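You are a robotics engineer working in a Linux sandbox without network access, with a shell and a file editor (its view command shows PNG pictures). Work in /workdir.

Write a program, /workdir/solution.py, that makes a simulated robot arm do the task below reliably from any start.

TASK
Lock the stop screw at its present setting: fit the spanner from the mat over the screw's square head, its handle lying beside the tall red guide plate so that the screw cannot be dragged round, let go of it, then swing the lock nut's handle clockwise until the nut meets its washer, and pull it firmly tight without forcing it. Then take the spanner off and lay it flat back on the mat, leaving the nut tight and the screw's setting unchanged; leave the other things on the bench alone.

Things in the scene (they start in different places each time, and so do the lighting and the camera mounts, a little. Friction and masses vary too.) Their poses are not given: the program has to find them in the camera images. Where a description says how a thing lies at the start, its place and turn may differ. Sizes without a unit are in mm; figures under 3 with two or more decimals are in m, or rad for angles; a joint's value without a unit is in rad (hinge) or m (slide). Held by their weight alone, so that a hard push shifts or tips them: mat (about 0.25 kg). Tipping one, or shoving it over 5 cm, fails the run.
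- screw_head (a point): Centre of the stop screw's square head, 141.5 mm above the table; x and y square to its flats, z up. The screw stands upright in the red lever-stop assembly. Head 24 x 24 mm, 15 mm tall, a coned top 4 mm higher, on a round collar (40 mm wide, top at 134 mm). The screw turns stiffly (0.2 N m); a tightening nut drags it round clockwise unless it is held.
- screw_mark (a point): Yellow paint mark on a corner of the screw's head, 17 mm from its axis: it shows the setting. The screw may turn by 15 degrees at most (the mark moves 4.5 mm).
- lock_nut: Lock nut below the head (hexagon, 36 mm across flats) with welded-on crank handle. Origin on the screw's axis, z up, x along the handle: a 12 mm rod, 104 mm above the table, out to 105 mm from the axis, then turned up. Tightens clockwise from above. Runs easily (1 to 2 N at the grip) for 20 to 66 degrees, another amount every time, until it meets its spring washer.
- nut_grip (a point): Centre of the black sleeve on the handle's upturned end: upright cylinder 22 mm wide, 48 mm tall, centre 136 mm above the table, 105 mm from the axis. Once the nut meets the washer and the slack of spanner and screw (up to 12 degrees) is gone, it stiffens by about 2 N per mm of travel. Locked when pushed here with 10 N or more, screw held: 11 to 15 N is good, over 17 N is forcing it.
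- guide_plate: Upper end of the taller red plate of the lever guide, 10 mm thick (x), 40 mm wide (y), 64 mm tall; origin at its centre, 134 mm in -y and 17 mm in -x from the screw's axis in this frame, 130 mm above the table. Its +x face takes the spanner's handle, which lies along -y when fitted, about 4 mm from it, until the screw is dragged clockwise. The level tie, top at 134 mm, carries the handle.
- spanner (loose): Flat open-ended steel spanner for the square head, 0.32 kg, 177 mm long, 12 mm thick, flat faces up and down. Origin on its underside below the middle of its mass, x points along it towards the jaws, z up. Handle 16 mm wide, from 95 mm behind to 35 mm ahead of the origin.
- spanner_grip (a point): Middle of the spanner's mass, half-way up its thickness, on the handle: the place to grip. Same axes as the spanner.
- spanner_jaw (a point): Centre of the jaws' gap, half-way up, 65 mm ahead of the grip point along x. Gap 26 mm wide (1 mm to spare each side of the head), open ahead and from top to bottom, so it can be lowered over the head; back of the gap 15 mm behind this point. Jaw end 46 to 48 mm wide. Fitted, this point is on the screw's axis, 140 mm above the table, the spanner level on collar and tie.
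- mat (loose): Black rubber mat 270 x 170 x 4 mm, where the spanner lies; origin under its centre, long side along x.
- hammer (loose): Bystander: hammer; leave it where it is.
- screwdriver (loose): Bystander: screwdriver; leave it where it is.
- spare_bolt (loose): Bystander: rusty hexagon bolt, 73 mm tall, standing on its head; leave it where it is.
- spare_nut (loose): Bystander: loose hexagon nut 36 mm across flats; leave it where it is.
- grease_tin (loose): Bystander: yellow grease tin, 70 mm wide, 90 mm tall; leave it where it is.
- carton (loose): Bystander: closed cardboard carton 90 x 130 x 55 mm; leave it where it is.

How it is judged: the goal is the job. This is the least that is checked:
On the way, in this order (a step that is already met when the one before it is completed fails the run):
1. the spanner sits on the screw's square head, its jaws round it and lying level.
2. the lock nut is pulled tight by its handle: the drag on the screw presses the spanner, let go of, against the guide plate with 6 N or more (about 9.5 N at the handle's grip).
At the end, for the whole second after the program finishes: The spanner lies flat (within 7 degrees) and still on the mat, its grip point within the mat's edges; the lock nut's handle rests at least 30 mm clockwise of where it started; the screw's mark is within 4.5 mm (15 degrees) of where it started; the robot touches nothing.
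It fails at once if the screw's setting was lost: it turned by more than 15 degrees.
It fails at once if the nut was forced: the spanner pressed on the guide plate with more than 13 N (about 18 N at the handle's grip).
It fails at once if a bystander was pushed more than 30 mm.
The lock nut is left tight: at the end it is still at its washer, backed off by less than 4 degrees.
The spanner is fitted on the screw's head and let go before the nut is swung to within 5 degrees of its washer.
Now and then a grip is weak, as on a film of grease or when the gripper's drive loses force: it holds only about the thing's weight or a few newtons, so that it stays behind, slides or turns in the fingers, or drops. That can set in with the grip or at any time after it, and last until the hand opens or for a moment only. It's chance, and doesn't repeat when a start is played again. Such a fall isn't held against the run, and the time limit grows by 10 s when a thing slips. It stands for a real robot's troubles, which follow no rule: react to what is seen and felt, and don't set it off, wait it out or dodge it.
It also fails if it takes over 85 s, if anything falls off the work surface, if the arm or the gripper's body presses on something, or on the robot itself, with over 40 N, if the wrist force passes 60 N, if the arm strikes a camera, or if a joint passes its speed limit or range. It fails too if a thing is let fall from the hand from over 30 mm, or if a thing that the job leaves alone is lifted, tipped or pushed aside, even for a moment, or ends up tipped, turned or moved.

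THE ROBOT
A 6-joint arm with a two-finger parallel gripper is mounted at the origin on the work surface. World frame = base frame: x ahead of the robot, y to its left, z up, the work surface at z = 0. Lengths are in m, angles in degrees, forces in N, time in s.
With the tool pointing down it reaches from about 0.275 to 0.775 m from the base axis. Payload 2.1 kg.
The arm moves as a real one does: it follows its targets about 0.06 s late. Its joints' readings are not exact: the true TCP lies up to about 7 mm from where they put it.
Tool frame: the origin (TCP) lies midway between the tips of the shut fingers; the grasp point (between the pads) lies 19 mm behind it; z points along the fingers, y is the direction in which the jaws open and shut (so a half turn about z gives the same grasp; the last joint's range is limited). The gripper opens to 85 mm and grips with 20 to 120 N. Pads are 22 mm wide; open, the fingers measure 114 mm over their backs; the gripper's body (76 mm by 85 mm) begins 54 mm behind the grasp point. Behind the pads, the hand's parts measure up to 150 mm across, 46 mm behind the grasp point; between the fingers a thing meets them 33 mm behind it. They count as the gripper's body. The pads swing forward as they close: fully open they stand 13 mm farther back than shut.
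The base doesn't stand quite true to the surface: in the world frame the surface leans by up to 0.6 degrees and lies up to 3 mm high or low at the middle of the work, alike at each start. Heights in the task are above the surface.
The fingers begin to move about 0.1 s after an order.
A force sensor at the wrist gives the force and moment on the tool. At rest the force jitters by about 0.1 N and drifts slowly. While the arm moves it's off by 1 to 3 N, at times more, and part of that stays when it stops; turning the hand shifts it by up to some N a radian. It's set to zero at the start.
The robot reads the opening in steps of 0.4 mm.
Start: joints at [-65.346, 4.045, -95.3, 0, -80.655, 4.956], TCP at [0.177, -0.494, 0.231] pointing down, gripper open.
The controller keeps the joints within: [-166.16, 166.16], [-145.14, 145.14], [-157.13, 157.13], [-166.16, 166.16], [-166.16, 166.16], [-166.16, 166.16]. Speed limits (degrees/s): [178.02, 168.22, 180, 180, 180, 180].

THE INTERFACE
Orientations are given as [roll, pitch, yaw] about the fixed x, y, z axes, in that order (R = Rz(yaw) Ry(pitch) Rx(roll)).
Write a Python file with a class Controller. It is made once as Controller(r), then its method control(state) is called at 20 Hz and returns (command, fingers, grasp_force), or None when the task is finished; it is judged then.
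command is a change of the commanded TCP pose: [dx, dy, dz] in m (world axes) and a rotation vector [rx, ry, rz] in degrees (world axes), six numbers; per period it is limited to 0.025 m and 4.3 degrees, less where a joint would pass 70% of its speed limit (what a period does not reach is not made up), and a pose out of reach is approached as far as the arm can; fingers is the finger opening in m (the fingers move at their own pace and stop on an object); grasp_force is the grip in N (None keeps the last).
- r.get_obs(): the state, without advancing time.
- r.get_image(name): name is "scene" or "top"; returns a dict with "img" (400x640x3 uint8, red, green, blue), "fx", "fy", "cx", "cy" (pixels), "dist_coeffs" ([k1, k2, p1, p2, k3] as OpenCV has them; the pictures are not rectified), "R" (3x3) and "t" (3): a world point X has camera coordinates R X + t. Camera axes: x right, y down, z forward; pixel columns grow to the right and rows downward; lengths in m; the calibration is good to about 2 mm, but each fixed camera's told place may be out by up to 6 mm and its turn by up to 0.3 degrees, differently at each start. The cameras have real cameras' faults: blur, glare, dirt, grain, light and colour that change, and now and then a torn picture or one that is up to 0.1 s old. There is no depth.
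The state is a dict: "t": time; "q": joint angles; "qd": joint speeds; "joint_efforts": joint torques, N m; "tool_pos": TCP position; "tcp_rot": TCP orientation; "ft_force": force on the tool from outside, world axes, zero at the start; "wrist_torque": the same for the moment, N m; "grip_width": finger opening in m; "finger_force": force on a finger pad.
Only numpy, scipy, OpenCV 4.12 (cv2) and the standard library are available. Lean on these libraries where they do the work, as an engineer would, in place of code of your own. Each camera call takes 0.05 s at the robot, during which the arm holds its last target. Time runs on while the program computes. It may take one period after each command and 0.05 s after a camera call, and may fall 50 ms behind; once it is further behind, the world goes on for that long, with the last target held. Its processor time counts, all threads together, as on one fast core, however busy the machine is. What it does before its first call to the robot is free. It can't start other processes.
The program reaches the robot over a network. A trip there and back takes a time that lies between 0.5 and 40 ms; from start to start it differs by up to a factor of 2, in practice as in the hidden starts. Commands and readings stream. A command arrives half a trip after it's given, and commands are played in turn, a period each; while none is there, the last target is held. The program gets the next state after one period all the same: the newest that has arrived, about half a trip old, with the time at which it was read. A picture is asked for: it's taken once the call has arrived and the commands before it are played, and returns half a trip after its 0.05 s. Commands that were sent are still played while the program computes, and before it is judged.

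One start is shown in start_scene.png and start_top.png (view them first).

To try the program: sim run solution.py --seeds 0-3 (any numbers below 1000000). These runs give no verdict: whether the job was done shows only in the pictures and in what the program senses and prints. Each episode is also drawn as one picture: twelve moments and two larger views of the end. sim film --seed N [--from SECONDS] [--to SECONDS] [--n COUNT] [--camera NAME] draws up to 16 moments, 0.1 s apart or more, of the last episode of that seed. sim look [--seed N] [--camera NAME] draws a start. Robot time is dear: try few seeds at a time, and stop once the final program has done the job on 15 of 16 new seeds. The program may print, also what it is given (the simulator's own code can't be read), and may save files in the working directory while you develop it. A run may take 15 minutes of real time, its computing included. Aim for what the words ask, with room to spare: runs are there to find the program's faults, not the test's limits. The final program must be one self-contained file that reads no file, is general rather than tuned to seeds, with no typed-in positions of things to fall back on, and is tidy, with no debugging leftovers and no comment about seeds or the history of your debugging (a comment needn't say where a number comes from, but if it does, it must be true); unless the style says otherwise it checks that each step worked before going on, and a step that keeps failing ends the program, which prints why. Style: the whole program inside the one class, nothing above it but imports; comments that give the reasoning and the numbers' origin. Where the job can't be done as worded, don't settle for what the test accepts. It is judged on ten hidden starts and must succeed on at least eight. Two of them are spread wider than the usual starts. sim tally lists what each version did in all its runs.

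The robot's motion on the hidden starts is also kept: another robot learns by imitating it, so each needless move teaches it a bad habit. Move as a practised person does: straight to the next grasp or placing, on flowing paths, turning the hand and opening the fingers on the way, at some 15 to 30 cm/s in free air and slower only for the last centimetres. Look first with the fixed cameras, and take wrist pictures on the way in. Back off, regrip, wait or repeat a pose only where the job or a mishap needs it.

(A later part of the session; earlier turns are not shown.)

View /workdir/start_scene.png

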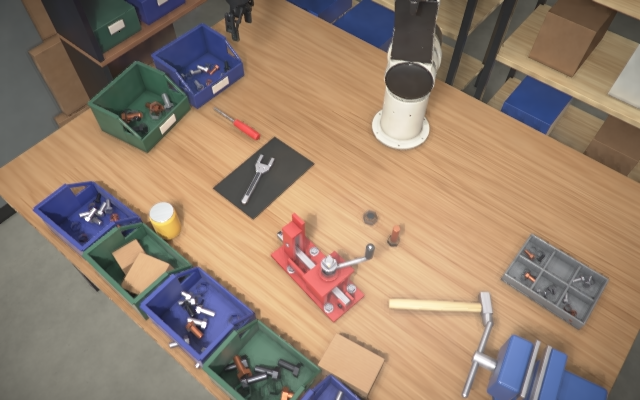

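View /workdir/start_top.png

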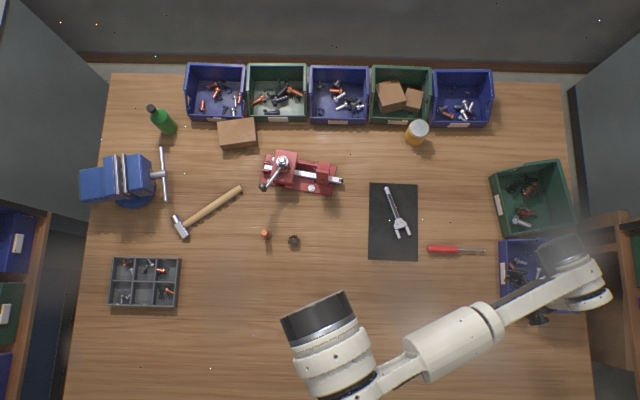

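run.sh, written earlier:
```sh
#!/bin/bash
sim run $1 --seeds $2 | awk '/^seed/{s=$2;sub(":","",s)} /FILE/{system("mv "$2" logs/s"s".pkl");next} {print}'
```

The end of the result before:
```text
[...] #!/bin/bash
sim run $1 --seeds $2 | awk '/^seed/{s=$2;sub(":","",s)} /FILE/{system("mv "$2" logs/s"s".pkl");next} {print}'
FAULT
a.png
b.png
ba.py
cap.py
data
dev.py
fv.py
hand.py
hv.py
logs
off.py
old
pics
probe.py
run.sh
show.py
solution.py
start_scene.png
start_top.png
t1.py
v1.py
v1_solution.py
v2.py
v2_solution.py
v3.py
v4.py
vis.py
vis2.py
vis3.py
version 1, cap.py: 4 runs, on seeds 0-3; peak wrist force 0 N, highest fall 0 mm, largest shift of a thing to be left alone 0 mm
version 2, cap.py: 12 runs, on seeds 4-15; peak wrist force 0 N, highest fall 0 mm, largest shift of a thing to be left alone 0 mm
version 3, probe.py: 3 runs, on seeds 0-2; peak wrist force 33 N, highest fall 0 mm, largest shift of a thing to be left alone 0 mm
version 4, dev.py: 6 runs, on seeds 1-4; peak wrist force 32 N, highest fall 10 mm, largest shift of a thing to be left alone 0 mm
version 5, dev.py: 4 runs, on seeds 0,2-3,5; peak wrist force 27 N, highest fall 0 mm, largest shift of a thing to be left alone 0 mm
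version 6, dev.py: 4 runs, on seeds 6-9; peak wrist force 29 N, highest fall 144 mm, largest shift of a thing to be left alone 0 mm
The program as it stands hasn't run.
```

```bash
cd /workdir && sed -n 288,510p solution.py
```

```bash
cd /workdir && sed -n 510,715p solution.py; tail -30 solution.py
```

```text
            raise self.Failed("the nut's handle is blocked before it can have reached the washer")
        # Under the pull, arm and finger have given about 3 degrees.
        self.tight, self.crank = True, start - swung + lead + 3
        yield from self.move(at(swung - lead - 3))

    def take_off(self):
        """Takes the spanner off the head, where the nut's drag has wedged it against the plate."""
        pose = self.seated_pose()
        yaw = self.hand_yaw(pose, pose[3])
        self.opening, self.above, self.behind, self.flip = self.AJAR, 1.5, 0, yaw - pose[3]
        yield from self.hop(np.r_[pose[:3] + self.offset + [0, 0, self.above], yaw])
        # The plate must never take 13 N, so the hand leans away from it: 4.5 N, which is about a
        # quarter of what would undo the wedging.
        away = 4.5 * self.turn(self.rig[3])[:2, 0]
        yield from self.close_gently(away)
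        yield from self.ease_up(away)

    def lay_down(self):
        """Lays the spanner along the middle of the mat, and looks where it lies."""
        yaw = self.hand_yaw(self.mat, self.mat[3])
        spot = self.place([-self.behind, 0, self.above], [*self.mat[:3], yaw - self.flip])
        low = np.r_[spot + self.offset, yaw]
        for target in self.carry(low + [0, 0, 5, 0], end=13):
            if self.slipped and target[2] < low[2] + 115 and np.linalg.norm(target[:2] - low[:2]) < 40:
                break
            yield target
        if self.slipped:
            yield from self.settle(low)
        elif not (yield from self.touch(13, low[2] - 8, 9)):
            raise self.Mishap("the spanner did not meet the mat")
        yield from self.let_go(self.mat)
        yield from self.move(np.r_[self.target[:2], low[2] + 125, self.target[3]])  # out of the camera's way
        spanner = self.find_below()
        if spanner is None:
            raise self.Mishap("the spanner is not seen where it was laid")
        return spanner

    def settle(self, low):
        """Lowers a spanner that may hang askew; in a lighter grip it turns flat as its end lands."""
        yield from self.move(np.r_[low[:2], min(low[2] + 75, self.target[2]), low[3]],
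                             start=np.linalg.norm(self.change[:3]) / self.DT, end=60)
        self.rest, self.grip = self.wrench, 35.0
        for _ in range(140):
            load, height = self.wrench[2] - self.rest[2], self.tcp[2] - low[2]
            if (load > 10 and height < 12) or height < -10:
                return
            speed = np.interp(height, [12, 25], [16, 60]) * np.clip((14 - load) / 10, -0.3, 1)
            yield self.target + self.give_way() * [3, 3, 0, 0] * (load > 2) - [0, 0, speed * self.DT, 0]
        raise self.Failed("the spanner cannot be set down")

    def search(self):
        """Finds a lost spanner: at a glance if that leaves no doubt, else with both cameras."""
        self.opening = max(self.AJAR, self.opening)
        yield from self.move(np.r_[self.target[:2], max(self.target[2], self.CARRY), self.target[3]])
        if np.linalg.norm(self.last_seen[:2] - self.seated_pose()[:2]) > 30:
            spanner = self.find_below()
            if spanner is not None:
                return spanner
        elif self.tight and self.sight_seated(self.look("scene", 3)):
            return self.seated_pose()
        # Swung 55 degrees to the right, the arm hides the work from neither camera.
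        aside = self.place([420, 0, 230], [0, 0, 0, -55])
        yield from self.move(np.r_[aside, self.hand_yaw(aside, self.target[3])])
        return self.find_fallen([self.look("scene", 3), self.align(self.look("top", 3))])

    def seated_pose(self):
        # Tightening turns the handle across its 4 mm to the plate's far edge, 154 mm out.
        yaw = self.rig[3] + 90 - (1.5 if self.tight else 0)
        return np.r_[self.place([-self.JAW, 0, self.SEAT], [*self.rig[:3], yaw]), yaw]

    def over_mat(self, points):
        return np.all(abs((points - self.mat[:3]) @ self.turn(self.mat[3]))[..., :2] < [135, 85])

    def on_mat(self, spanner):
        return len(spanner) == 4 and self.over_mat(self.place([[-90, 0, 0], [75, 0, 0]], spanner))

    # ------------------------------------------------------------------ motion

    @staticmethod
    def base_angle(place):
        """Joint 1 with the hand at this place; the 5 degrees are read off the start pose."""
        return np.degrees(np.arctan2(place[1], place[0])) + 5

    def reachable(self, place, yaw):
        return self.base_angle(place) + self.wrap(yaw - self.base_angle(place))

    def hand_yaw(self, place, heading, swing=0, to_fit=False):
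        """The yaw along a heading that takes least turning and keeps joint 6 (166 degrees) in
        range, also through a clockwise swing or at the fitting that is to follow."""

        def cost(yaw):
            joint = self.base_angle(place) - yaw
            joints, travel = [joint, joint + swing], abs(yaw - self.target[3])
            if to_fit:
                seat = self.seated_pose()
                fitted = self.reachable(seat, seat[3] + yaw - heading)
                joints.append(self.base_angle(seat) - fitted)
                travel += abs(fitted - yaw)
            return travel + 200 * max(np.abs(joints).max() - 160, 0)

        return min(heading + 180 * np.arange(-3, 4), key=cost)

    @staticmethod
    def swing(opening):
        """How far the tips stand back from their shut place: 57 mm links give the task's 13 mm."""
        return 57 - np.sqrt(57**2 - (opening / 2 - 5) ** 2)

    def rig_distance(self, points):
        """The least level distance from these hand places to the rig's tall parts."""
        crank = self.turn(self.crank - self.rig[3]) @ [self.CRANK, 0, 0]
        tall = self.place([[0, -134, 0], [0, 0, 0], crank], self.rig) + self.offset
        return np.linalg.norm(np.atleast_2d(points)[:, None, :2] - tall[:, :2], axis=2).min()

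    def near_rig(self, a, b):
        # The spanner reaches 100 mm from the hand, and the guide 30 mm from its middle.
        return self.rig_distance(np.linspace(a, b, 20)) < 130

    def hop(self, goal, end=0):
        """Up, over the rig's tall parts and down, in one arc."""
        top = max(self.CARRY + 10 + self.offset[2], goal[2] + 5)
        points = [np.r_[goal[:2], top, goal[3]], goal]
        if self.target[2] < top:
            points.insert(0, np.r_[self.target[:2], top, self.target[3]])
        yield from self.move(*points, end=end)

    def carry(self, goal, end=0):
        """An arc between bench and rig, as round as the room beside the rig allows."""
        way = np.linalg.norm(goal[:2] - self.target[:2])
        if self.near_rig(self.target, goal):
            top = self.CARRY + self.offset[2] + (35 if self.slipped else 0)  # one end may hang down
        else:
            top = max(self.target[2] + 5, min(20 + way, 120))  # the tin is 90 mm tall
        a, b = np.r_[self.target[:2], top, self.target[3]], np.r_[goal[:2], top, goal[3]]
        low, high = (a, b) if self.target[2] < goal[2] else (b, a)
        # The spline reaches its top half-way to this middle point.
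        share = np.clip(2 * (self.rig_distance(low) - 125) / (way + 1), 0.1, 0.9)
        yield from self.move(a, low + share * (high - low), b, goal,
                             start=max(self.change[2], 0) / self.DT, end=end)

    def move(self, *points, start=0.0, end=0.0):
        """Follows a spline that rounds the corners, between a starting and a final speed."""
        corners = np.array([self.target, *points])
        k = min(2, len(points))
        knots = np.r_[[0] * k, np.linspace(0, 1, len(corners) - k + 1), [1] * k]
        path = BSpline(knots, corners, k)(np.linspace(0, 1, 200))
        pieces = np.linalg.norm(np.diff(path, axis=0) * [1, 1, 1, self.MM_PER_DEGREE], axis=1)
        length = np.r_[0, np.cumsum(pieces)]
        done, speed, gain = 0.0, start, self.ACCEL * self.DT
        while done < length[-1] - 1e-6:
            # Braking at 80 % of ACCEL, allowing for the whole periods it comes in.
            braking = np.sqrt(end**2 + 1.6 * self.ACCEL * (length[-1] - done) + gain**2 / 4) - gain / 2
            speed = min(speed + gain, self.SPEED, max(braking, end, 10))
            done += speed * self.DT
            yield np.array([np.interp(done, length, column) for column in path.T])

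    def brake(self):
        while abs(self.change).max() > 1:
            yield self.target + 0.6 * self.change

    def touch(self, speed, bottom, limit):
        """Descends until the upward force has risen by the limit; False if it gets to the bottom."""
        self.rest = self.wrench
        while self.target[2] > bottom:
            yield self.target - [0, 0, speed * self.DT, 0]
            load = self.wrench[2] - self.rest[2]
            if load > limit:
                return True
            if load < 1:  # follow the sensor's drift
                self.rest = self.rest + 0.25 * (self.wrench - self.rest)
        return False

    def give_way(self, pull=0.0):
        """A level step and turn with the load, less a wanted pull. Sideways the hand measured about
        4 N/mm, so a step takes off a third of the force: stable with the two periods of lag."""
        load = self.wrench - self.rest
        return np.clip(np.r_[0.08 * (load[:2] + pull), 0, 0.6 * load[5]], -0.8, 0.8)

    def wait(self, periods):
        for _ in range(periods):
            yield self.target

    def relief(self, points):
        """The rig's height under each point, from a map of 2 mm cells with a 4 mm margin."""
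        heights = np.full((300, 300), -100, np.float32)
        solids = [solid for part in self.rig_parts(self.crank - self.rig[3]).values() for solid in part]
        for solid in sorted(solids, key=lambda s: s[1, 0, 2]):
            cv2.fillConvexPoly(heights, np.int32(solid[1, :, :2] / 2 + 150.5), solid[1, 0, 2])
        cells = np.clip(np.int32((points - self.rig[:3]) @ self.turn(self.rig[3]) / 2 + 150.5), 0, 299)
        return cv2.dilate(heights, np.ones((5, 5)))[cells[:, 1], cells[:, 0]]

    def clearance(self, spanner, behind, opening):
        """The least room between the rig and the underside of a hand that grips there."""
        half = opening / 2
        # Tips, fingers, links and body, after the task's sizes: (half x, from y, to y, height).
        levels = [(11, half - 2, half + 8, 2), (12, half, half + 24, 30), (20, 0, 75, 55), (39, 0, 43, 73)]
        underside = [[x, side * y, z] for dx, y0, y1, z in levels for x in np.linspace(-dx, dx, 9)
                     for y in np.linspace(y0, y1, 9) for side in (-1, 1)]
        hand = self.place(underside, [*self.place([-behind, 0, 0], spanner), spanner[3]])
        return (hand[:, 2] - self.relief(hand)).min()

    # ------------------------------------------------------------------ finding things

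    def survey(self):
        """Finds the rig, its handle, the mat and the spanner before the arm moves."""
        views = [self.look(name, 3) for name in ("scene", "top")]
        poses = self.rough_rig(views)
        crank = self.rough_crank(views, poses)
        scene, top = [self.fit(view, lambda x: self.rig_solids(np.r_[x[:2], 0, x[2]], x[3], view),
                               np.r_[pose[:2], pose[3], crank], [1, 1, 0.6, 0.6])
                      for view, pose in zip(views, poses)]
        if np.linalg.norm(top[:2] - scene[:2]) > 30 or abs(top[2] - scene[2]) > 2:
            top = scene  # more than their calibration explains; the slanting view shows more of the rig
        self.rig = np.r_[scene[:2], 0, (scene[2] + top[2]) / 2]
        self.crank = (scene[3] + top[3]) / 2
        # shift takes the scene camera's places to the top camera's, offset to the arm's readings.
        self.shift = np.r_[top[:2] - scene[:2], 0]
        self.offset = self.shift / 2
        self.align(views[1])
        score, spanner = self.find_flat(views)
        if score < 0.45:  # in plain view it scores about 0.8
            raise self.Failed("the spanner is not to be seen")
        self.mat = self.find_mat(views, spanner)
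        self.empty = [self.erase(view, self.spanner_solids(spanner)) for view in views]
```

```text
        self.empty = [self.erase(view, self.spanner_solids(spanner)) for view in views]
        self.last_seen = spanner[:3]
        return spanner

    def rough_rig(self, views):
        """Tries the rig's red outline in every turn about the bench's largest red patch."""
        reds = [self.redness(view["img"]) for view in views]
        plan = sum(self.plan(view, red, 40, 10) for view, red in zip(views, reds))
        centre = self.plan_point(cv2.minMaxLoc(cv2.GaussianBlur(plan, (0, 0), 6))[3], 0, 10)
        shades = {"base": 1, "tall": 1, "lever": 0, "short": 1, "bridge": 1, "plate": 1, "collar": 0}
        parts = self.rig_parts(0)
        best = 0, None
        for yaw in range(-180, 180, 6):
            pose = np.r_[self.place([0, 45, 0], [*centre, yaw]), yaw]  # the base's middle is at y = -45
            solids = [self.place(parts[name][0], pose) for name in shades]
            found = [self.seek(view, red, solids, shades.values(), 20) for view, red in zip(views, reds)]
            score = np.mean([score for score, _ in found])
            if score > best[0]:
                best = score, [pose + np.r_[shift, 0] for _, shift in found]
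        if best[0] < 0.4:  # in plain view it scores about 0.7
            raise self.Failed("the red assembly is not to be seen")
        return best[1]

    def rough_crank(self, views, poses):
        """The handle is the grey streak, out from the axis and up, across red paint and wood."""
        angles = np.arange(-180, 180, 2.0)
        points = [[r, 0, 104] for r in range(45, 101, 8)] + [[self.CRANK, 0, z] for z in range(116, 165, 6)]
        swept = np.array([self.place(points, [0, 0, 0, angle]) for angle in angles])
        score = 0
        for view, pose in zip(views, poses):
            img = cv2.GaussianBlur(view["img"], (0, 0), 1)
            warmth = np.clip(img[..., 0] - img[..., 2], 0, None)
            grey = cv2.morphologyEx(warmth, cv2.MORPH_BLACKHAT, np.ones((13, 13))) / (np.percentile(warmth, 70) + 1)
            score += self.sample(view, grey, swept + pose[:3]).clip(0, 1).mean(1)
        return angles[score.argmax()]

    def find_flat(self, views, near=None):
        """Matches the spanner's outline, in every turn, with the bench seen from above."""
        step, half = 3, 36
        plans = [self.band(self.plan(view, self.steeliness(view["img"]), self.MAT_TOP + 12, step), 3)
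                 for view in views]
        # Scaled by the local contrast, the shape counts and not the brightness.
        plans = [plan / np.sqrt(cv2.GaussianBlur(plan * plan, (0, 0), 4) + 4) for plan in plans]
        corner = np.zeros(2, int)
        if near is not None:
            corner = np.int32((near[:2] - self.AREA[:2]) / step) - 60
            plans = [self.crop(plan, corner, (120, 120)) for plan in plans]
        solids = self.spanner_solids([0, 0, 0, 0])
        best = 0, np.zeros(4)
        for yaw in range(-180, 180, 5):
            stencil, turn = np.zeros((2 * half + 1,) * 2, np.uint8), self.turn(yaw)[:2].T
            for solid in solids:
                cv2.fillConvexPoly(stencil, np.int32((solid[1] @ turn / step + half) * 16), 255, cv2.LINE_AA, 4)
            stencil = self.band(np.float32(stencil), 3)
            scores = [cv2.filter2D(plan, -1, stencil / abs(stencil).sum(), borderType=cv2.BORDER_CONSTANT)
                      for plan in plans]
            # The second camera may disagree by two cells.
            total = scores[0] + sum(cv2.dilate(score, np.ones((5, 5))) for score in scores[1:])
            _, score, _, cell = cv2.minMaxLoc(total / len(views))
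            if score > best[0]:
                best = score, np.r_[self.plan_point(corner + cell, self.MAT_TOP, step), yaw]
        fits = [self.fit(view, lambda x: self.spanner_solids([*x[:2], self.MAT_TOP, x[2]]),
                         best[1][[0, 1, 3]], [1, 1, 0.6]) for view in views]
        return best[0], np.r_[fits[0][:2], self.MAT_TOP, fits[-1][2]]

    def find_mat(self, views, spanner):
        """The dark rectangle with a lighter border round the spanner."""
        step, half, reach = 6, 30, 20
        plan = sum(self.plan(view, np.log(view["img"][..., 0] + 20), self.MAT_TOP, step) for view in views)
        plan = cv2.morphologyEx(plan, cv2.MORPH_OPEN, np.ones((9, 9)))  # wipes out the spanner
        cell = (spanner[:2] - self.AREA[:2]) / step
        patch = cv2.getRectSubPix(plan, (2 * (half + reach) + 1,) * 2, tuple(cell.tolist()))
        best = 0, None
        for yaw in range(-90, 90, 3):
            stencil = np.zeros((2 * half + 1,) * 2, np.float32)
            for border, shade in ((36, 1), (0, -0.45)):
                outline = cv2.boxPoints(((half, half), ((270 + border) / step, (170 + border) / step), yaw))
                cv2.fillConvexPoly(stencil, np.int32(outline * 16), shade, shift=4)
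            _, score, _, at = cv2.minMaxLoc(cv2.matchTemplate(patch, stencil, cv2.TM_CCOEFF_NORMED))
            if score > best[0]:
                best = score, np.r_[self.plan_point(cell + at - reach, self.MAT_TOP, step), yaw]
        if best[0] < 0.25:  # in plain view it scores about 0.6
            raise self.Failed("the mat is not to be seen")
        return best[1]

    def find_below(self):
        """The spanner, if it lies flat where it was let go. One camera cannot tell its height, but
        up on the rig it would seem to lie well away from there."""
        score, spanner = self.find_flat([self.look("scene", 3)], self.last_seen)
        if score > 0.55 and np.linalg.norm(spanner[:2] - self.last_seen[:2]) < 70:
            return self.on_bench(spanner)
        return None

    def on_bench(self, spanner):
        """The pose set down on mat or table, or None if part of it is over the rig."""
        corners = np.vstack([solid[1] for solid in self.spanner_solids(spanner)])
        if self.relief(np.vstack([corners, self.place([[-40, 0, 0]], spanner)])).max() > 0:
            return None
        self.last_seen = spanner[:3]
        return np.r_[spanner[:2], self.MAT_TOP if self.over_mat(spanner[:3]) else 0, spanner[3]]

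    def find_fallen(self, views):
        """Searches place, height, yaw and pitch for the spanner in what is new to both cameras."""
        news = [self.novelty(view, empty) for view, empty in zip(views, self.empty)]
        face = np.array([[x, y, 10] for x in range(-96, 82, 5) for y in range(-22, 23, 4)
                         if abs(y) < np.interp(x, [16, 37], [8, 23]) and (x < 50 or abs(y) > 13)], float)

        def misfit(poses):
            poses = np.atleast_2d(poses.T)
            turns = Rotation.from_euler("ZY", poses[:, 3:], degrees=True).as_matrix()
            points = face @ turns.transpose(0, 2, 1) + poses[:, None, :3]
            scores = []
            for view, new in zip(views, news):
                # Seen edge-on it would fit into any streak, so the area that it shows counts too.
                ray = view["eye"] - poses[:, :3]
                area = abs(np.sum(turns[:, :, 2] * ray, 1)) / np.linalg.norm(ray, axis=1)
                scores.append(self.sample(view, new, points).mean(1) * np.sqrt(area))
            return -(np.mean(scores, 0) + np.min(scores, 0)) / 2

        x, y, _ = self.last_seen
        box = [(x - 190, x + 190), (y - 190, y + 190), (-6, 165)]
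        best = min((differential_evolution(misfit, box + [(yaw - 45, yaw + 45), (-60, 60)], popsize=18,
                                           maxiter=90, tol=0.003, recombination=0.9, polish=False,
                                           vectorized=True, updating="deferred")
                    for yaw in range(0, 360, 45)), key=lambda run: run.fun)
        if best.fun > -0.14:  # in plain view it scores about -0.4, half hidden about -0.3
            raise self.Mishap("the spanner is not to be seen")
        pose = best.x
        self.last_seen = pose[:3]
        jaw = self.place([self.JAW, 0, 0], pose) - self.rig[:3]
        if (np.linalg.norm(jaw[:2]) < 6 and abs(jaw[2] - self.SEAT) < 8 and abs(pose[4]) < 5
                and abs(self.wrap(pose[3] - self.rig[3] - 90)) < 7):
            return self.seated_pose()
        flat = self.on_bench(pose) if pose[2] < 10 and abs(pose[4]) < 5 else None
        return pose if flat is None else flat

    def sight_hand(self, view):
        """Updates the offset between the scene camera's places and the arm's readings."""
        self.sense(self.r.get_obs())
        solids = self.hand_solids(self.tcp[:3] - self.offset)
        score, shift = self.seek(view, np.sqrt(view["img"].sum(2)), solids, [-1, -1, 0.2, 0.2, -1], 11)
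        if score > 0.15:  # in plain view it scores about 0.35
            self.offset[:2] -= self.fit(view, lambda x: [solid + [*x, 0] for solid in solids],
                                        shift[:2], [1, 1], self.empty[0], 3)

    def sight_jaws(self, view, pose, reach):
        """How well the spanner's jaw end is seen near a pose, and how far from it, at that height."""
        solids = self.spanner_solids(pose)[1:]
        feature = self.steeliness(view["img"]) - 0.5 * self.steeliness(self.empty[0])
        score, shift = self.seek(view, feature, solids, [1, 1, 1], reach)
        x = self.fit(view, lambda x: [solid + [*x, 0] for solid in solids], shift[:2], [1, 1], self.empty[0])
        return score, np.r_[x, 0]

    def sight_held(self, view):
        """The centre of the held spanner's jaws. If they seem off the hand's line, they droop."""
        self.sight_hand(view)
        pose = np.r_[self.tcp[:3] - self.offset - [0, 0, self.above], self.tcp[3] - self.flip]
        score, shift = self.sight_jaws(view, pose, 10)
        ahead, aside, _ = shift @ self.turn(pose[3])
        if score < 0.45 or abs(aside) > 7 or not -12 < ahead < 20 or self.slipped:
            self.slipped = True
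            raise self.Mishap("the spanner does not sit squarely in the fingers")
        return self.place([self.JAW, 0, 0], pose) + shift

    def sight_seated(self, view):
        # Jaws that lie on top of the head seem about 8 mm farther from the camera.
        score, shift = self.sight_jaws(view, self.seated_pose(), 6)
        across, along, _ = shift @ self.turn(self.rig[3])
        return score > 0.4 and abs(across) < 3.8 and -6 < along < 4

    # ------------------------------------------------------------------ models
    # A solid is a convex prism: its bottom and top outlines, anticlockwise. Sizes that the task
    # does not give were fitted to the cameras' pictures. Solids are listed in painting order.

    @staticmethod
    def prism(outline, z0, z1):
        return np.array([[[x, y, z] for x, y in outline] for z in (z0, z1)], float)

    def box(self, x0, x1, y0, y1, z0, z1):
        return self.prism([(x0, y0), (x1, y0), (x1, y1), (x0, y1)], z0, z1)

    def drum(self, x, y, radius, z0, z1, sides=10):
        angles = np.arange(sides) * 2 * np.pi / sides
        outer = radius * (1 + 2 / sides**2)  # the polygon straddles the circle
        return self.prism(np.c_[np.cos(angles), np.sin(angles)] * outer + [x, y], z0, z1)

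    def rig_parts(self, crank):
        box, drum, turn = self.box, self.drum, self.turn(crank).T
        return {
            "base": [box(-56, 56, -172.2, 83.3, 0, 10.8)],
            "bolts": [drum(x, y, 12.4, 11, 16.7) for x in (-40.7, 40.7) for y in (-99, 47.4)],
            "-x leg": [box(-50, -34.5, -34, 34, 11, 81)],
            "tall": [box(-22, -12, -154, -114, 11, 126)],
            "lever": [box(-8.2, 8.2, -191, 73.7, 19, 33)],
            "short": [box(12, 20, -154, -114, 11, 126)],
            "rib": [box(14, 29.4, -112, -34, 11, 39.5)],
            "+x leg": [box(34.5, 50, -34, 34, 11, 81)],
            "bridge": [box(-53, 53, -37, 37, 81, 88.4)],
            "tie": [box(-22, 20, -154, -114, 126, 134)],
            "plate": [box(-22, -12, -154, -114, 134, 162)],
            "nut": [drum(0, 0, 18, 96, 114), box(18, 105, -4.6, 4.6, 103, 109) @ turn],
            "collar": [drum(0, 0, 20, 130, 134, 14), box(-12, 12, -12, 12, 134, 149)],
            "sleeve": [drum(self.CRANK, 0, 10.2, 113, 164.5) @ turn],
        }

    def rig_solids(self, pose, crank, view):
        return difference

    def fit(self, view, model, x, steps, empty=None, rounds=5):
        """Refines x until the solids model(x) match the view: Gauss-Newton, with colours and
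        weights taken afresh each round. Large errors, such as highlights, count for less."""
        for _ in range(rounds):
            solids = model(x)
            difference = self.comparer(view, solids, empty)
            error = difference(solids)
            weight = (1 + np.sum(error**2, 1, keepdims=True) / 64) ** -0.25
            slopes = [(weight * (difference(model(x + d)) - difference(model(x - d)))).ravel() / 2
                      for d in np.diag(steps)]
            change = np.linalg.lstsq(np.transpose(slopes), -(weight * error).ravel(), rcond=None)[0]
            x = x + np.clip(1.2 * change, -3, 3) * steps  # long steps, as the colours lag behind
            if abs(change).max() < 0.1:
                break
        return x

    # ------------------------------------------------------------------ geometry

    @staticmethod
    def wrap(angle):
        return (angle + 180) % 360 - 180

    @staticmethod
    def turn(yaw, pitch=0.0):
        return Rotation.from_euler("ZY", [yaw, pitch], degrees=True).as_matrix()

    def place(self, points, pose):
        return np.array(points, float) @ self.turn(*pose[3:]).T + pose[:3]
```

```bash
cd /workdir && mv FAULT FAULT.off && time ./run.sh dev.py 10-13
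```

```text
seed 10: ran (23.64 s, 0.92 s of it while the program computed)
  peaks (forces smoothed over 0.04 s; joint_speed as a share of its limit): {'wrist_N': 21.36, 'joint_speed': 0.45}
  printed:
    0.00 rig [570.78  75.86   0.   -28.52] 104.57 shift [-7.18 -8.08] spanner [ 504.46 -286.55    4.    169.29] mat [ 522.46 -310.55    4.      3.  ]
    3.48 hand [ -7.58 -10.53   0.  ]
    4.53 touch True -0.02
    4.92 grip 12.8 behind 0
    7.78 hand [ -5.45 -10.39   0.61]
    7.78 jaws 0.75 [2.29 0.49]
    9.33 touch True 138.24
    12.78 jaws 0.74 [-0.2  -0.15]
    17.58 grip 12.8 behind 0
    20.98 touch True 6.88
    21.98 flat 0.75 [ 523.76 -307.88    4.      2.13]
    Done: the nut is tight and the spanner is back on the mat.
    21.98 peak pull 12.5
seed 11: ran (25.08 s, 0.94 s of it while the program computed)
  peaks (forces smoothed over 0.04 s; joint_speed as a share of its limit): {'wrist_N': 22.41, 'joint_speed': 0.27}
  printed:
    0.00 rig [637.53  83.06   0.     3.75] 151.92 shift [-5.66  1.06] spanner [ 497.57 -247.21    4.      1.57] mat [ 461.57 -265.21    4.     -3.  ]
    3.71 hand [-5.46  0.69  0.  ]
    4.76 touch True -0.16
    5.16 grip 12.8 behind 0
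    7.86 hand [-0.48 -1.84  0.47]
    7.86 jaws 0.81 [6.71 2.04]
    9.56 touch True 136.63
    11.21 jaws 0.76 [-0.28  0.2 ]
    15.96 grip 13.19 behind 0
    At 16.5 s: the spanner has left the fingers.
    17.01 jaws 0.68 [0.23 0.47]
    18.72 grip 12.8 behind 0
    22.47 touch True 5.47
    23.47 flat 0.81 [ 463.05 -264.81    4.     -3.26]
    Done: the nut is tight and the spanner is back on the mat.
    23.47 peak pull 12.86
seed 12: ran (21.98 s, 1.0 s of it while the program computed)
  peaks (forces smoothed over 0.04 s; joint_speed as a share of its limit): {'wrist_N': 22.65, 'joint_speed': 0.35}
  printed:
    0.00 rig [530.37 102.06   0.    40.41] 152.93 shift [-6.7  0.4] spanner [ 492.69 -287.76    4.    172.83] mat [ 462.69 -269.76    4.      0.  ]
    3.57 hand [-9.38 -7.18  0.  ]
    4.62 touch True -0.11
    5.02 grip 12.8 behind 0
    7.52 hand [-5.84 -5.73  0.52]
    7.52 jaws 0.74 [ 0.2 -2.5]
    8.32 touch True 150.15
    9.72 touch True 135.78
    11.17 jaws 0.81 [-0.75  0.61]
    15.82 grip 12.8 behind 0
    19.32 touch True 6.32
    20.32 flat 0.9 [ 466.74 -270.63    4.   -180.03]
    Done: the nut is tight and the spanner is back on the mat.
    20.32 peak pull 12.66
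seed 13: ran (25.1 s, 0.93 s of it while the program computed)
  peaks (forces smoothed over 0.04 s; joint_speed as a share of its limit): {'wrist_N': 21.61, 'joint_speed': 0.41}
  printed:
    0.00 rig [540.78 231.34   0.    -8.26] 136.31 shift [2.92 0.85] spanner [ 516.39 -248.61    4.    168.78] mat [ 516.39 -242.61    4.      3.  ]
    3.64 hand [-0.39 -3.94  0.  ]
    4.69 touch True -0.04
    5.09 grip 12.8 behind 0
    8.04 hand [-0.72 -5.6   0.59]
    8.04 jaws 0.78 [5.28 1.06]
    9.84 touch True 135.51
    13.44 jaws 0.79 [-1.26 -0.06]
    18.75 grip 12.8 behind 0
    22.50 touch True 6.79
    23.50 flat 0.79 [ 516.78 -241.51    4.      2.38]
    Done: the nut is tight and the spanner is back on the mat.
    23.50 peak pull 12.79
seed 10 drawn, picture: /workdir/pics/film_37_10.png
seed 11 drawn, picture: /workdir/pics/film_37_11.png
seed 12 drawn, picture: /workdir/pics/film_37_12.png
seed 13 drawn, picture: /workdir/pics/film_37_13.png
4 run

real	0m40.477s
user	0m0.053s
sys	0m0.012s
```

View /workdir/pics/film_37_10.png

```bash
cd /workdir && cat show.py; python3 show.py 10 7.5 18.8 2; sim tally | tail -2
```

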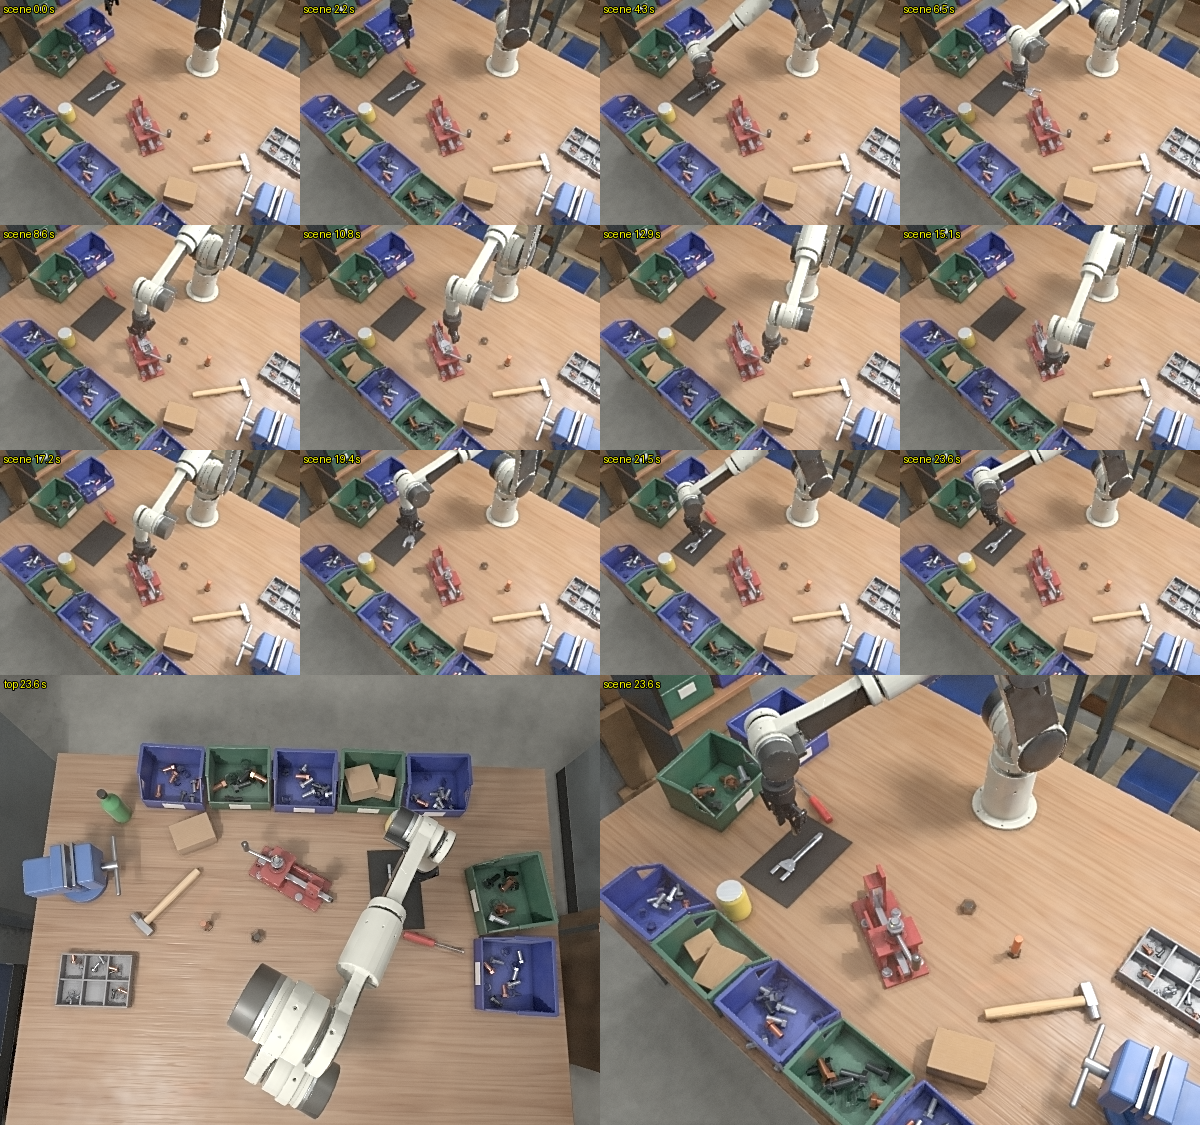

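```text
import pickle,sys,numpy as np
np.set_printoptions(suppress=True,linewidth=200,precision=2,floatmode='fixed')
log=pickle.load(open(f'logs/s{sys.argv[1]}.pkl','rb'))[0]
t0,t1=float(sys.argv[2]),float(sys.argv[3]);k=int(sys.argv[4]) if len(sys.argv)>4 else 1
for l in log[::k]:
    if t0<=l['t']<=t1:print('%.2f %-6s'%(l['t'],l['tag']),l['cmd'],l['tool_pos']*1000-l['cmd'][:3],'F',l['ft_force'],'M',l['wrist_torque'],'w %.1f f %.1f'%(l['grip_width']*1000,l['finger_force']))
7.53 fit_span.wait [ 532.16    8.22  176.57 -118.02] [-0.12  0.29  1.10] F [ 0.90  1.66 -3.79] M [-0.05  0.08 -0.05] w 13.6 f 75.3
7.62 fit_span.move [ 532.16    8.22  176.57 -118.02] [-0.02 -0.08  0.82] F [ 1.18  1.55 -3.40] M [-0.06  0.02 -0.07] w 13.6 f 75.3
7.88 fit_span.move [ 532.82    7.20  171.08 -118.02] [0.24 0.57 4.97] F [ 0.95  1.64 -2.24] M [-0.02  0.03 -0.06] w 13.6 f 75.3
7.98 fit_span.move [ 533.40    6.30  161.47 -118.02] [0.69 0.29 6.25] F [ 1.66  0.81 -3.13] M [-0.07 -0.01 -0.06] w 13.6 f 75.3
8.08 fit_span.touch.touch [ 533.45    6.22  157.57 -118.02] [-0.70 -0.49  0.40] F [ 1.16  1.71 -4.55] M [-0.08  0.05 -0.07] w 13.6 f 74.5
8.18 fit_span.touch.touch [ 533.45    6.22  155.97 -118.02] [-0.55 -0.49 -0.27] F [ 1.17  1.87 -3.71] M [-0.07  0.03 -0.07] w 12.4 f 101.3
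8.28 fit_span.touch.touch [ 533.45    6.22  154.37 -118.02] [ 0.18 -0.42  0.99] F [ 1.23  1.70 -3.17] M [-0.05  0.01 -0.07] w 12.4 f 100.1
8.38 fit_span.touch.touch [ 533.45    6.22  152.77 -118.02] [ 0.24 -0.42  1.50] F [ 1.10  1.90 -3.24] M [-0.04  0.06 -0.05] w 12.4 f 100.2
8.48 fit_span.touch.touch [ 533.45    6.22  151.17 -118.02] [ 0.17 -0.41  1.42] F [ 1.28  1.59 -3.26] M [-0.05  0.03 -0.03] w 12.4 f 100.2
8.58 fit_span.touch.touch [ 533.45    6.22  149.57 -118.02] [ 0.11 -0.42  1.21] F [ 1.12  1.56 -3.35] M [-0.05  0.03 -0.06] w 12.4 f 100.2
8.68 fit_span.touch.touch [ 533.45    6.22  147.97 -118.02] [ 0.08 -0.37  1.12] F [ 1.03  1.56 -3.56] M [-0.06  0.05 -0.04] w 12.4 f 100.2
8.78 fit_span.touch.touch [ 533.45    6.22  146.37 -118.02] [ 0.08 -0.27  1.10] F [ 1.19  1.55 -3.70] M [-0.05  0.03 -0.04] w 12.4 f 100.2
8.88 fit_span.touch.touch [ 533.45    6.22  144.77 -118.02] [ 0.07 -0.22  1.10] F [ 0.93  1.67 -3.46] M [-0.04  0.05 -0.07] w 12.4 f 100.2
8.98 fit_span.touch.touch [ 533.45    6.22  143.17 -118.02] [ 0.06 -0.20  1.07] F [ 1.19  1.67 -3.43] M [-0.05  0.04 -0.06] w 12.4 f 100.2
9.08 fit_span.touch.touch [ 533.45    6.22  141.57 -118.02] [ 0.06 -0.18  1.07] F [ 1.31  1.48 -3.30] M [-0.04  0.04 -0.06] w 12.4 f 100.2
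9.18 fit_span.touch.touch [ 533.45    6.22  139.97 -118.02] [ 0.05 -0.17  1.06] F [ 1.43  1.39 -3.51] M [-0.05  0.04 -0.05] w 12.4 f 100.2
9.28 fit_span.touch.touch [ 533.45    6.22  138.37 -118.02] [ 0.08 -0.19  1.15] F [ 0.54  0.70 -1.37] M [-0.09  0.07 -0.06] w 12.4 f 100.5
9.38 fit_span.let_go.wait [ 533.45    6.22  137.57 -118.02] [ 0.15 -0.20  0.70] F [-0.93  0.08  9.04] M [-0.01  0.19 -0.04] w 12.4 f 102.1
9.48 tighten.hop.move [ 533.45    6.22  137.57 -118.02] [ 0.24 -0.15  0.53] F [ 1.17  1.70 -0.15] M [ 0.00  0.03 -0.06] w 18.2 f 0.0
9.58 tighten.hop.move [ 533.45    6.40  143.11 -117.77] [-0.38 -0.37 -4.59] F [ 1.17  1.58 -1.02] M [-0.04  0.02 -0.06] w 33.0 f 0.0
9.68 tighten.hop.move [ 533.51    7.89  153.90 -115.70] [-1.12 -1.40 -7.92] F [ 0.97  2.05 -0.72] M [-0.05  0.04 -0.06] w 43.8 f 0.0
9.78 tighten.hop.move [ 533.64   11.50  164.85 -110.70] [-0.16 -2.60 -6.07] F [0.91 0.64 0.19] M [-0.06  0.02 -0.05] w 43.8 f 0.0
9.88 tighten.hop.move [ 533.83   16.81  173.85 -103.35] [ 0.18 -3.39 -4.05] F [ 0.19  0.96 -0.02] M [-0.04  0.01 -0.04] w 43.8 f 0.0
9.98 tighten.hop.move [534.04  22.47 180.13 -95.50] [ 0.26 -3.26 -2.52] F [ 0.33  1.20 -0.35] M [-0.04  0.02 -0.02] w 43.8 f 0.0
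10.08 tighten.hop.move [534.25  28.21 184.73 -87.56] [ 0.14 -3.17 -1.90] F [-0.21 -0.20  0.09] M [-0.02 -0.00 -0.03] w 43.8 f 0.0
10.18 tighten.hop.move [534.46  33.97 188.24 -79.56] [ 0.05 -3.17 -1.55] F [-0.46  0.21  0.26] M [-0.02 -0.01 -0.01] w 43.8 f 0.0
10.28 tighten.hop.move [534.67  39.76 190.97 -71.55] [ 0.03 -3.18 -1.23] F [-0.38 -0.24  0.37] M [ 0.00 -0.00 -0.02] w 43.8 f 0.0
10.38 tighten.hop.move [534.89  45.56 193.11 -63.52] [ 0.04 -3.18 -0.86] F [ 0.86 -0.51 -0.11] M [-0.01  0.02  0.02] w 43.8 f 0.0
10.48 tighten.hop.move [535.10  51.36 194.79 -55.47] [ 0.07 -3.18 -0.27] F [ 0.57 -1.35 -0.28] M [ 0.01 -0.01  0.03] w 43.8 f 0.0
10.58 tighten.hop.move [535.31  57.17 196.08 -47.43] [ 0.14 -3.16  0.30] F [ 0.04 -1.16 -0.33] M [0.01 0.01 0.02] w 43.8 f 0.0
10.68 tighten.hop.move [535.52  62.98 197.06 -39.38] [ 0.15 -3.16  0.50] F [-0.66 -2.07 -0.10] M [ 0.02 -0.01  0.03] w 43.8 f 0.0
10.78 tighten.hop.move [535.74  68.79 197.77 -31.32] [ 0.13 -3.17  0.61] F [-0.46 -1.91  0.68] M [0.04 0.01 0.06] w 43.8 f 0.0
10.88 tighten.hop.move [535.95  74.61 198.25 -23.27] [ 0.12 -3.17  0.71] F [-0.32 -2.13 -0.61] M [0.04 0.02 0.10] w 43.8 f 0.0
10.98 tighten.hop.move [536.16  80.42 198.52 -15.21] [ 0.12 -3.15  0.81] F [ 0.78 -1.70 -0.77] M [0.04 0.01 0.08] w 43.8 f 0.0
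11.08 tighten.hop.move [536.38  86.23 198.61  -7.16] [ 0.12 -3.17  0.91] F [ 0.63 -2.94  0.18] M [0.07 0.03 0.08] w 43.8 f 0.0
11.18 tighten.hop.move [536.59  92.05 198.55   0.90] [ 0.12 -3.16  0.98] F [ 1.04 -3.18  0.09] M [0.06 0.02 0.10] w 43.8 f 0.0
11.28 tighten.hop.move [536.80  97.86 198.31   8.95] [ 0.12 -3.16  1.10] F [ 1.44 -3.41 -0.05] M [0.06 0.02 0.09] w 43.8 f 0.0
11.38 tighten.hop.move [537.02 103.67 197.90  17.01] [ 0.04 -3.17  1.19] F [ 1.65 -3.39  0.05] M [0.07 0.05 0.10] w 43.8 f 0.0
11.48 tighten.hop.move [537.23 109.49 197.27  25.06] [-0.15 -3.22  1.31] F [ 2.17 -3.56 -0.30] M [0.08 0.03 0.12] w 43.8 f 0.0
11.58 tighten.hop.move [537.44 115.30 196.40  33.11] [-0.29 -3.26  1.45] F [ 2.71 -3.75  0.43] M [0.06 0.05 0.12] w 43.8 f 0.0
11.68 tighten.hop.move [537.65 121.11 195.25  41.16] [-0.28 -3.26  1.59] F [ 2.21 -3.50 -0.33] M [0.08 0.05 0.11] w 43.8 f 0.0
11.78 tighten.hop.move [537.87 126.91 193.75  49.20] [-0.26 -3.25  1.80] F [ 3.14 -2.46  0.45] M [0.06 0.05 0.10] w 43.8 f 0.0
11.88 tighten.hop.move [538.08 132.71 191.84  57.24] [-0.25 -3.25  2.05] F [ 3.46 -3.16 -0.07] M [0.08 0.08 0.10] w 43.8 f 0.0
11.98 tighten.hop.move [538.29 138.51 189.39  65.27] [-0.24 -3.24  2.36] F [ 4.46 -2.97  0.02] M [0.05 0.07 0.12] w 43.8 f 0.0
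12.08 tighten.hop.move [538.50 144.28 186.26  73.27] [-0.23 -3.23  2.77] F [ 4.48 -2.12 -0.02] M [0.06 0.10 0.10] w 43.8 f 0.0
12.18 tighten.hop.move [538.71 150.03 182.15  81.24] [-0.19 -3.20  3.36] F [ 5.03 -2.90  0.14] M [0.05 0.09 0.09] w 43.8 f 0.0
12.28 tighten.hop.move [538.92 155.73 176.56  89.13] [-0.03 -3.09  4.43] F [ 4.90 -3.01 -0.06] M [0.04 0.09 0.06] w 43.8 f 0.0
12.38 tighten.hop.move [539.10 160.73 169.31  96.05] [ 0.59 -2.33  5.95] F [ 5.00 -1.62  0.59] M [0.04 0.09 0.07] w 43.8 f 0.0
12.48 tighten.hop.move [539.24 164.30 160.85 101.01] [ 0.61 -1.42  6.55] F [ 4.70 -1.61 -0.05] M [0.02 0.09 0.06] w 43.8 f 0.0
12.58 tighten.hop.move [539.31 166.30 151.67 103.77] [ 0.57 -0.50  6.66] F [ 4.82 -1.43  0.06] M [0.06 0.09 0.04] w 43.8 f 0.0
12.68 tighten.hop.move [539.33 166.85 144.62 104.53] [0.39 0.11 4.72] F [ 5.46 -1.74 -0.55] M [0.03 0.12 0.03] w 43.8 f 0.0
12.78 tighten [539.33 166.87 142.61 104.57] [-0.10 -0.02  0.90] F [ 5.30 -1.37 -0.31] M [0.01 0.09 0.04] w 43.8 f 0.0
12.93 tighten [541.46 167.40 142.61 104.57] [-1.77 -0.36  0.38] F [ 4.94 -1.63  0.12] M [-0.00  0.13  0.03] w 43.8 f 0.0
13.03 tighten [546.48 168.47 142.61 104.57] [-2.88 -0.28  1.16] F [ 4.63 -1.29 -0.06] M [0.03 0.13 0.01] w 43.8 f 0.0
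13.13 tighten [553.73 169.56 142.61 102.57] [-3.70 -0.25  1.03] F [ 3.07 -0.84  0.12] M [0.06 0.37 0.05] w 43.8 f 0.5
13.23 tighten [561.04 170.14 142.61  98.57] [-3.74 -0.13  0.15] F [ 3.96 -1.41  0.91] M [-0.02  0.35  0.05] w 43.8 f 0.7
13.33 tighten [568.36 170.22 142.61  94.57] [-3.81  0.05 -0.20] F [ 3.73 -2.05  0.67] M [0.00 0.36 0.05] w 43.8 f 0.7
13.43 tighten [575.68 169.78 142.61  90.57] [-3.78  0.27 -0.17] F [ 3.29 -2.80  0.85] M [-0.11  0.33  0.07] w 43.8 f 0.7
13.53 tighten [582.95 168.83 142.61  86.57] [-3.75  0.52 -0.19] F [ 3.54 -2.72  0.59] M [-0.08  0.34  0.08] w 43.8 f 0.6
13.63 tighten [590.13 167.38 142.61  82.57] [-3.72  0.77 -0.21] F [ 3.26 -3.00  0.93] M [-0.05  0.37  0.07] w 43.8 f 0.6
13.73 tighten [597.20 165.43 142.61  78.57] [-3.65  1.05 -0.23] F [ 2.99 -2.76  0.18] M [-0.05  0.34  0.09] w 43.8 f 0.6
13.83 tighten [604.11 162.99 142.61  74.57] [-3.56  1.32 -0.23] F [ 3.43 -3.15  0.21] M [-0.03  0.35  0.08] w 43.8 f 0.6
13.93 tighten [610.83 160.07 142.61  70.57] [-3.51  1.59 -0.27] F [ 0.71 -1.84  0.44] M [0.15 0.74 0.08] w 43.8 f 1.8
14.03 tighten [615.09 157.93 142.61  67.97] [-2.13  1.14 -0.53] F [ 1.94 -1.78  0.69] M [0.22 0.44 0.08] w 43.8 f 1.1
14.13 tighten [619.87 155.22 142.61  64.97] [-2.46  1.27 -0.36] F [ 1.35 -3.46  0.63] M [-0.04  0.63  0.13] w 43.8 f 1.3
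14.23 tighten [623.29 153.07 142.61  62.77] [-1.91  1.00 -0.58] F [-1.45 -0.72  1.08] M [0.49 1.17 0.10] w 43.8 f 3.2
14.33 tighten [624.86 152.02 142.61  61.73] [-1.61  0.87 -0.92] F [-3.65  0.80  2.38] M [0.70 1.49 0.10] w 43.8 f 4.1
14.43 tighten [626.07 151.19 142.61  60.93] [-1.93  0.99 -0.82] F [-5.18  0.11  1.45] M [0.60 1.74 0.12] w 43.8 f 4.6
14.53 tighten [627.05 150.49 142.61  60.28] [-2.07  1.04 -0.79] F [-6.31  0.34  1.58] M [0.68 1.93 0.14] w 43.8 f 5.1
14.63 tighten [627.80 149.95 142.61  59.77] [-2.13  1.08 -0.88] F [-6.69  0.86  1.45] M [0.74 2.06 0.15] w 43.8 f 5.5
14.73 tighten [628.40 149.50 142.61  59.36] [-2.19  1.12 -0.92] F [-7.37  0.91  1.75] M [0.75 2.18 0.15] w 43.8 f 5.8
14.83 tighten [628.85 149.17 142.61  59.06] [-2.25  1.16 -0.96] F [-8.09  1.32  1.68] M [0.83 2.30 0.15] w 43.8 f 6.1
14.93 tighten.wait [629.19 148.91 142.61  58.82] [-2.23  1.15 -0.97] F [-8.39  1.44  1.64] M [0.86 2.34 0.13] w 43.8 f 6.3
15.03 tighten.wait [629.19 148.91 142.61  58.82] [-2.02  1.02 -0.97] F [-8.07  1.43  1.82] M [0.88 2.32 0.12] w 43.8 f 6.2
15.13 tighten.move [629.19 148.91 142.61  58.82] [-2.04  1.02 -1.00] F [-8.01  1.42  1.81] M [0.87 2.29 0.16] w 43.8 f 6.2
15.23 tighten.move [626.95 150.35 142.61  60.28] [-0.01 -0.23 -1.01] F [-5.47  2.98  2.98] M [1.16 1.81 0.07] w 43.8 f 5.4
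15.33 tighten.move [621.71 153.71 142.61  63.68] [ 3.00 -1.65 -1.12] F [0.58 0.18 2.77] M [0.67 0.74 0.06] w 43.8 f 2.3
15.43 tighten.move [617.45 156.44 142.61  66.44] [ 2.46 -1.70 -0.79] F [ 4.07 -2.80  0.27] M [0.08 0.09 0.09] w 43.8 f 0.0
15.53 tighten.move [615.47 157.71 142.61  67.73] [ 1.14 -0.65 -0.10] F [ 4.11 -2.64 -0.32] M [0.06 0.10 0.08] w 43.8 f 0.0
15.63 take_off.hop.move [615.31 157.78 144.49  67.83] [ 0.36 -0.08 -1.69] F [ 3.87 -2.98 -0.55] M [0.06 0.10 0.10] w 43.8 f 0.0
15.73 take_off.hop.move [614.86 156.98 153.81  67.78] [-0.42  0.26 -7.67] F [ 3.67 -2.81 -0.90] M [0.06 0.10 0.10] w 43.8 f 0.0
15.83 take_off.hop.move [612.10 151.98 169.57  67.52] [  1.18   3.57 -10.91] F [ 5.41 -2.06 -0.80] M [0.11 0.07 0.07] w 43.8 f 0.0
15.93 take_off.hop.move [603.80 136.91 186.23  66.73] [ 5.66 10.48 -9.01] F [ 4.94 -1.59  0.15] M [0.13 0.03 0.09] w 43.8 f 0.0
16.03 take_off.hop.move [591.26 114.18 195.54  65.53] [ 8.38 14.18 -2.80] F [ 5.37 -2.54  1.09] M [0.09 0.09 0.10] w 43.8 f 0.0
16.13 take_off.hop.move [577.99  90.12 198.49  64.26] [ 8.25 13.60  1.70] F [ 4.43 -3.11  0.84] M [0.05 0.09 0.10] w 43.8 f 0.0
16.23 take_off.hop.move [564.64  65.93 197.63  62.99] [ 7.94 13.00  3.87] F [ 4.66 -3.19  1.51] M [0.05 0.08 0.08] w 43.8 f 0.0
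16.33 take_off.hop.move [551.61  42.31 191.78  61.74] [ 7.81 12.45  6.81] F [ 4.36 -3.00  0.77] M [0.05 0.08 0.10] w 43.8 f 0.0
16.43 take_off.hop.move [540.90  22.88 178.48  60.72] [ 6.43  9.18 11.42] F [ 3.90 -3.30  1.12] M [0.02 0.13 0.10] w 43.8 f 0.0
16.53 take_off.hop.move [535.44  12.99 161.78  60.19] [ 3.35  3.02 13.09] F [ 3.53 -3.78  0.94] M [-0.04  0.12  0.11] w 43.8 f 0.0
16.63 take_off.hop.move [533.62   9.69 147.82  60.02] [ 1.35 -0.27 10.65] F [ 3.22 -3.24  0.18] M [0.02 0.10 0.09] w 43.8 f 0.0
16.73 take_off.hop.move [533.25   9.01 139.15  59.99] [ 0.65 -0.59  6.21] F [ 3.76 -2.76 -0.16] M [0.06 0.09 0.09] w 43.8 f 0.0
16.83 take_off.close_ge [533.22   8.97 136.11  59.98] [ 0.16 -0.46  1.57] F [ 3.71 -2.59 -0.70] M [0.06 0.06 0.09] w 43.8 f 0.0
16.93 take_off.close_ge [533.23   8.93 136.11  59.97] [ 0.16 -0.17  0.14] F [ 4.06 -2.95  0.26] M [0.07 0.06 0.09] w 43.8 f 0.0
17.03 take_off.close_ge [533.26   8.87 136.11  59.97] [ 0.21 -0.05  0.20] F [ 3.78 -3.03 -0.09] M [0.05 0.09 0.09] w 33.0 f 0.0
17.13 take_off.close_ge [533.28   8.79 136.11  59.98] [0.26 0.02 0.34] F [ 3.80 -3.15  0.11] M [0.05 0.08 0.10] w 24.4 f 0.0
17.23 take_off.close_ge [533.29   8.71 136.11  59.97] [0.30 0.11 0.46] F [ 3.79 -3.03  0.07] M [0.05 0.09 0.08] w 21.7 f 0.0
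17.33 take_off.close_ge [533.29   8.64 136.11  59.96] [0.16 0.20 0.37] F [ 1.62 -1.57  1.81] M [0.33 0.50 0.10] w 18.6 f 1.3
17.43 take_off.close_ge [533.36   8.56 136.11  60.00] [-0.49  0.52  0.33] F [-0.66 -0.51  5.25] M [0.56 0.94 0.21] w 15.9 f 9.6
17.53 take_off.close_ge.close.close [533.24   8.56 136.11  60.15] [-0.37  0.52  0.40] F [-0.18  0.04  3.60] M [0.64 0.85 0.21] w 15.5 f 20.0
17.63 take_off.ease_up [533.13   8.57 137.31  60.21] [-0.25  0.50 -0.44] F [-0.08 -0.53  0.84] M [0.58 0.84 0.14] w 12.8 f 97.9
17.73 take_off.ease_up [533.30   8.60 139.71  60.25] [-0.63  0.51 -2.29] F [ 4.53  1.50 -7.95] M [ 0.83 -0.02  0.08] w 12.8 f 97.9
17.83 take_off.ease_up [534.10   9.04 142.11  60.19] [-1.46  0.17 -2.72] F [  4.05   2.20 -12.53] M [0.57 0.24 0.05] w 12.4 f 97.9
17.93 take_off.ease_up [534.67   9.38 144.51  60.16] [-2.00 -0.19 -3.03] F [  1.02  -1.00 -14.55] M [-0.14  0.92  0.12] w 12.4 f 97.9
18.03 take_off.ease_up [534.79   9.27 146.91  60.23] [-1.82 -0.15 -2.98] F [ -1.29  -0.94 -14.30] M [-0.10  1.37  0.25] w 12.4 f 98.0
18.13 take_off.ease_up [534.60   9.22 149.31  60.44] [-1.32 -0.07 -2.52] F [ -0.95  -0.71 -12.29] M [0.04 1.23 0.28] w 12.4 f 98.2
18.23 take_off.ease_up [534.51   9.16 151.71  60.66] [-0.90 -0.02 -1.95] F [-0.37 -1.36 -8.87] M [0.16 1.03 0.30] w 12.4 f 98.7
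18.33 take_off.ease_up [534.17   9.19 155.11  60.93] [ 0.66 -0.25 -1.84] F [ 4.54 -2.82 -4.13] M [0.08 0.01 0.09] w 12.4 f 99.3
18.43 lay_down [534.26   9.16 162.51  60.94] [ 0.48 -0.34 -3.69] F [ 3.57 -2.81 -3.79] M [0.05 0.10 0.10] w 12.4 f 99.3
18.53 lay_down [534.15   7.06 176.22  60.57] [ 0.15  1.46 -7.68] F [ 3.79 -2.68 -4.86] M [0.11 0.09 0.09] w 12.4 f 99.3
18.63 lay_down [533.42  -7.27 188.18  58.06] [ 1.02 10.24 -4.23] F [ 3.36 -0.73 -3.87] M [0.30 0.11 0.10] w 12.4 f 99.3
18.73 lay_down [532.22 -30.91 188.61  53.91] [ 2.72 14.31  3.68] F [ 3.51 -1.73 -3.66] M [0.13 0.06 0.13] w 12.4 f 99.4
version 7, dev.py: 4 runs, on seeds 10-13; peak wrist force 23 N, highest fall 0 mm, largest shift of a thing to be left alone 0 mm
The program as it stands hasn't run.
```

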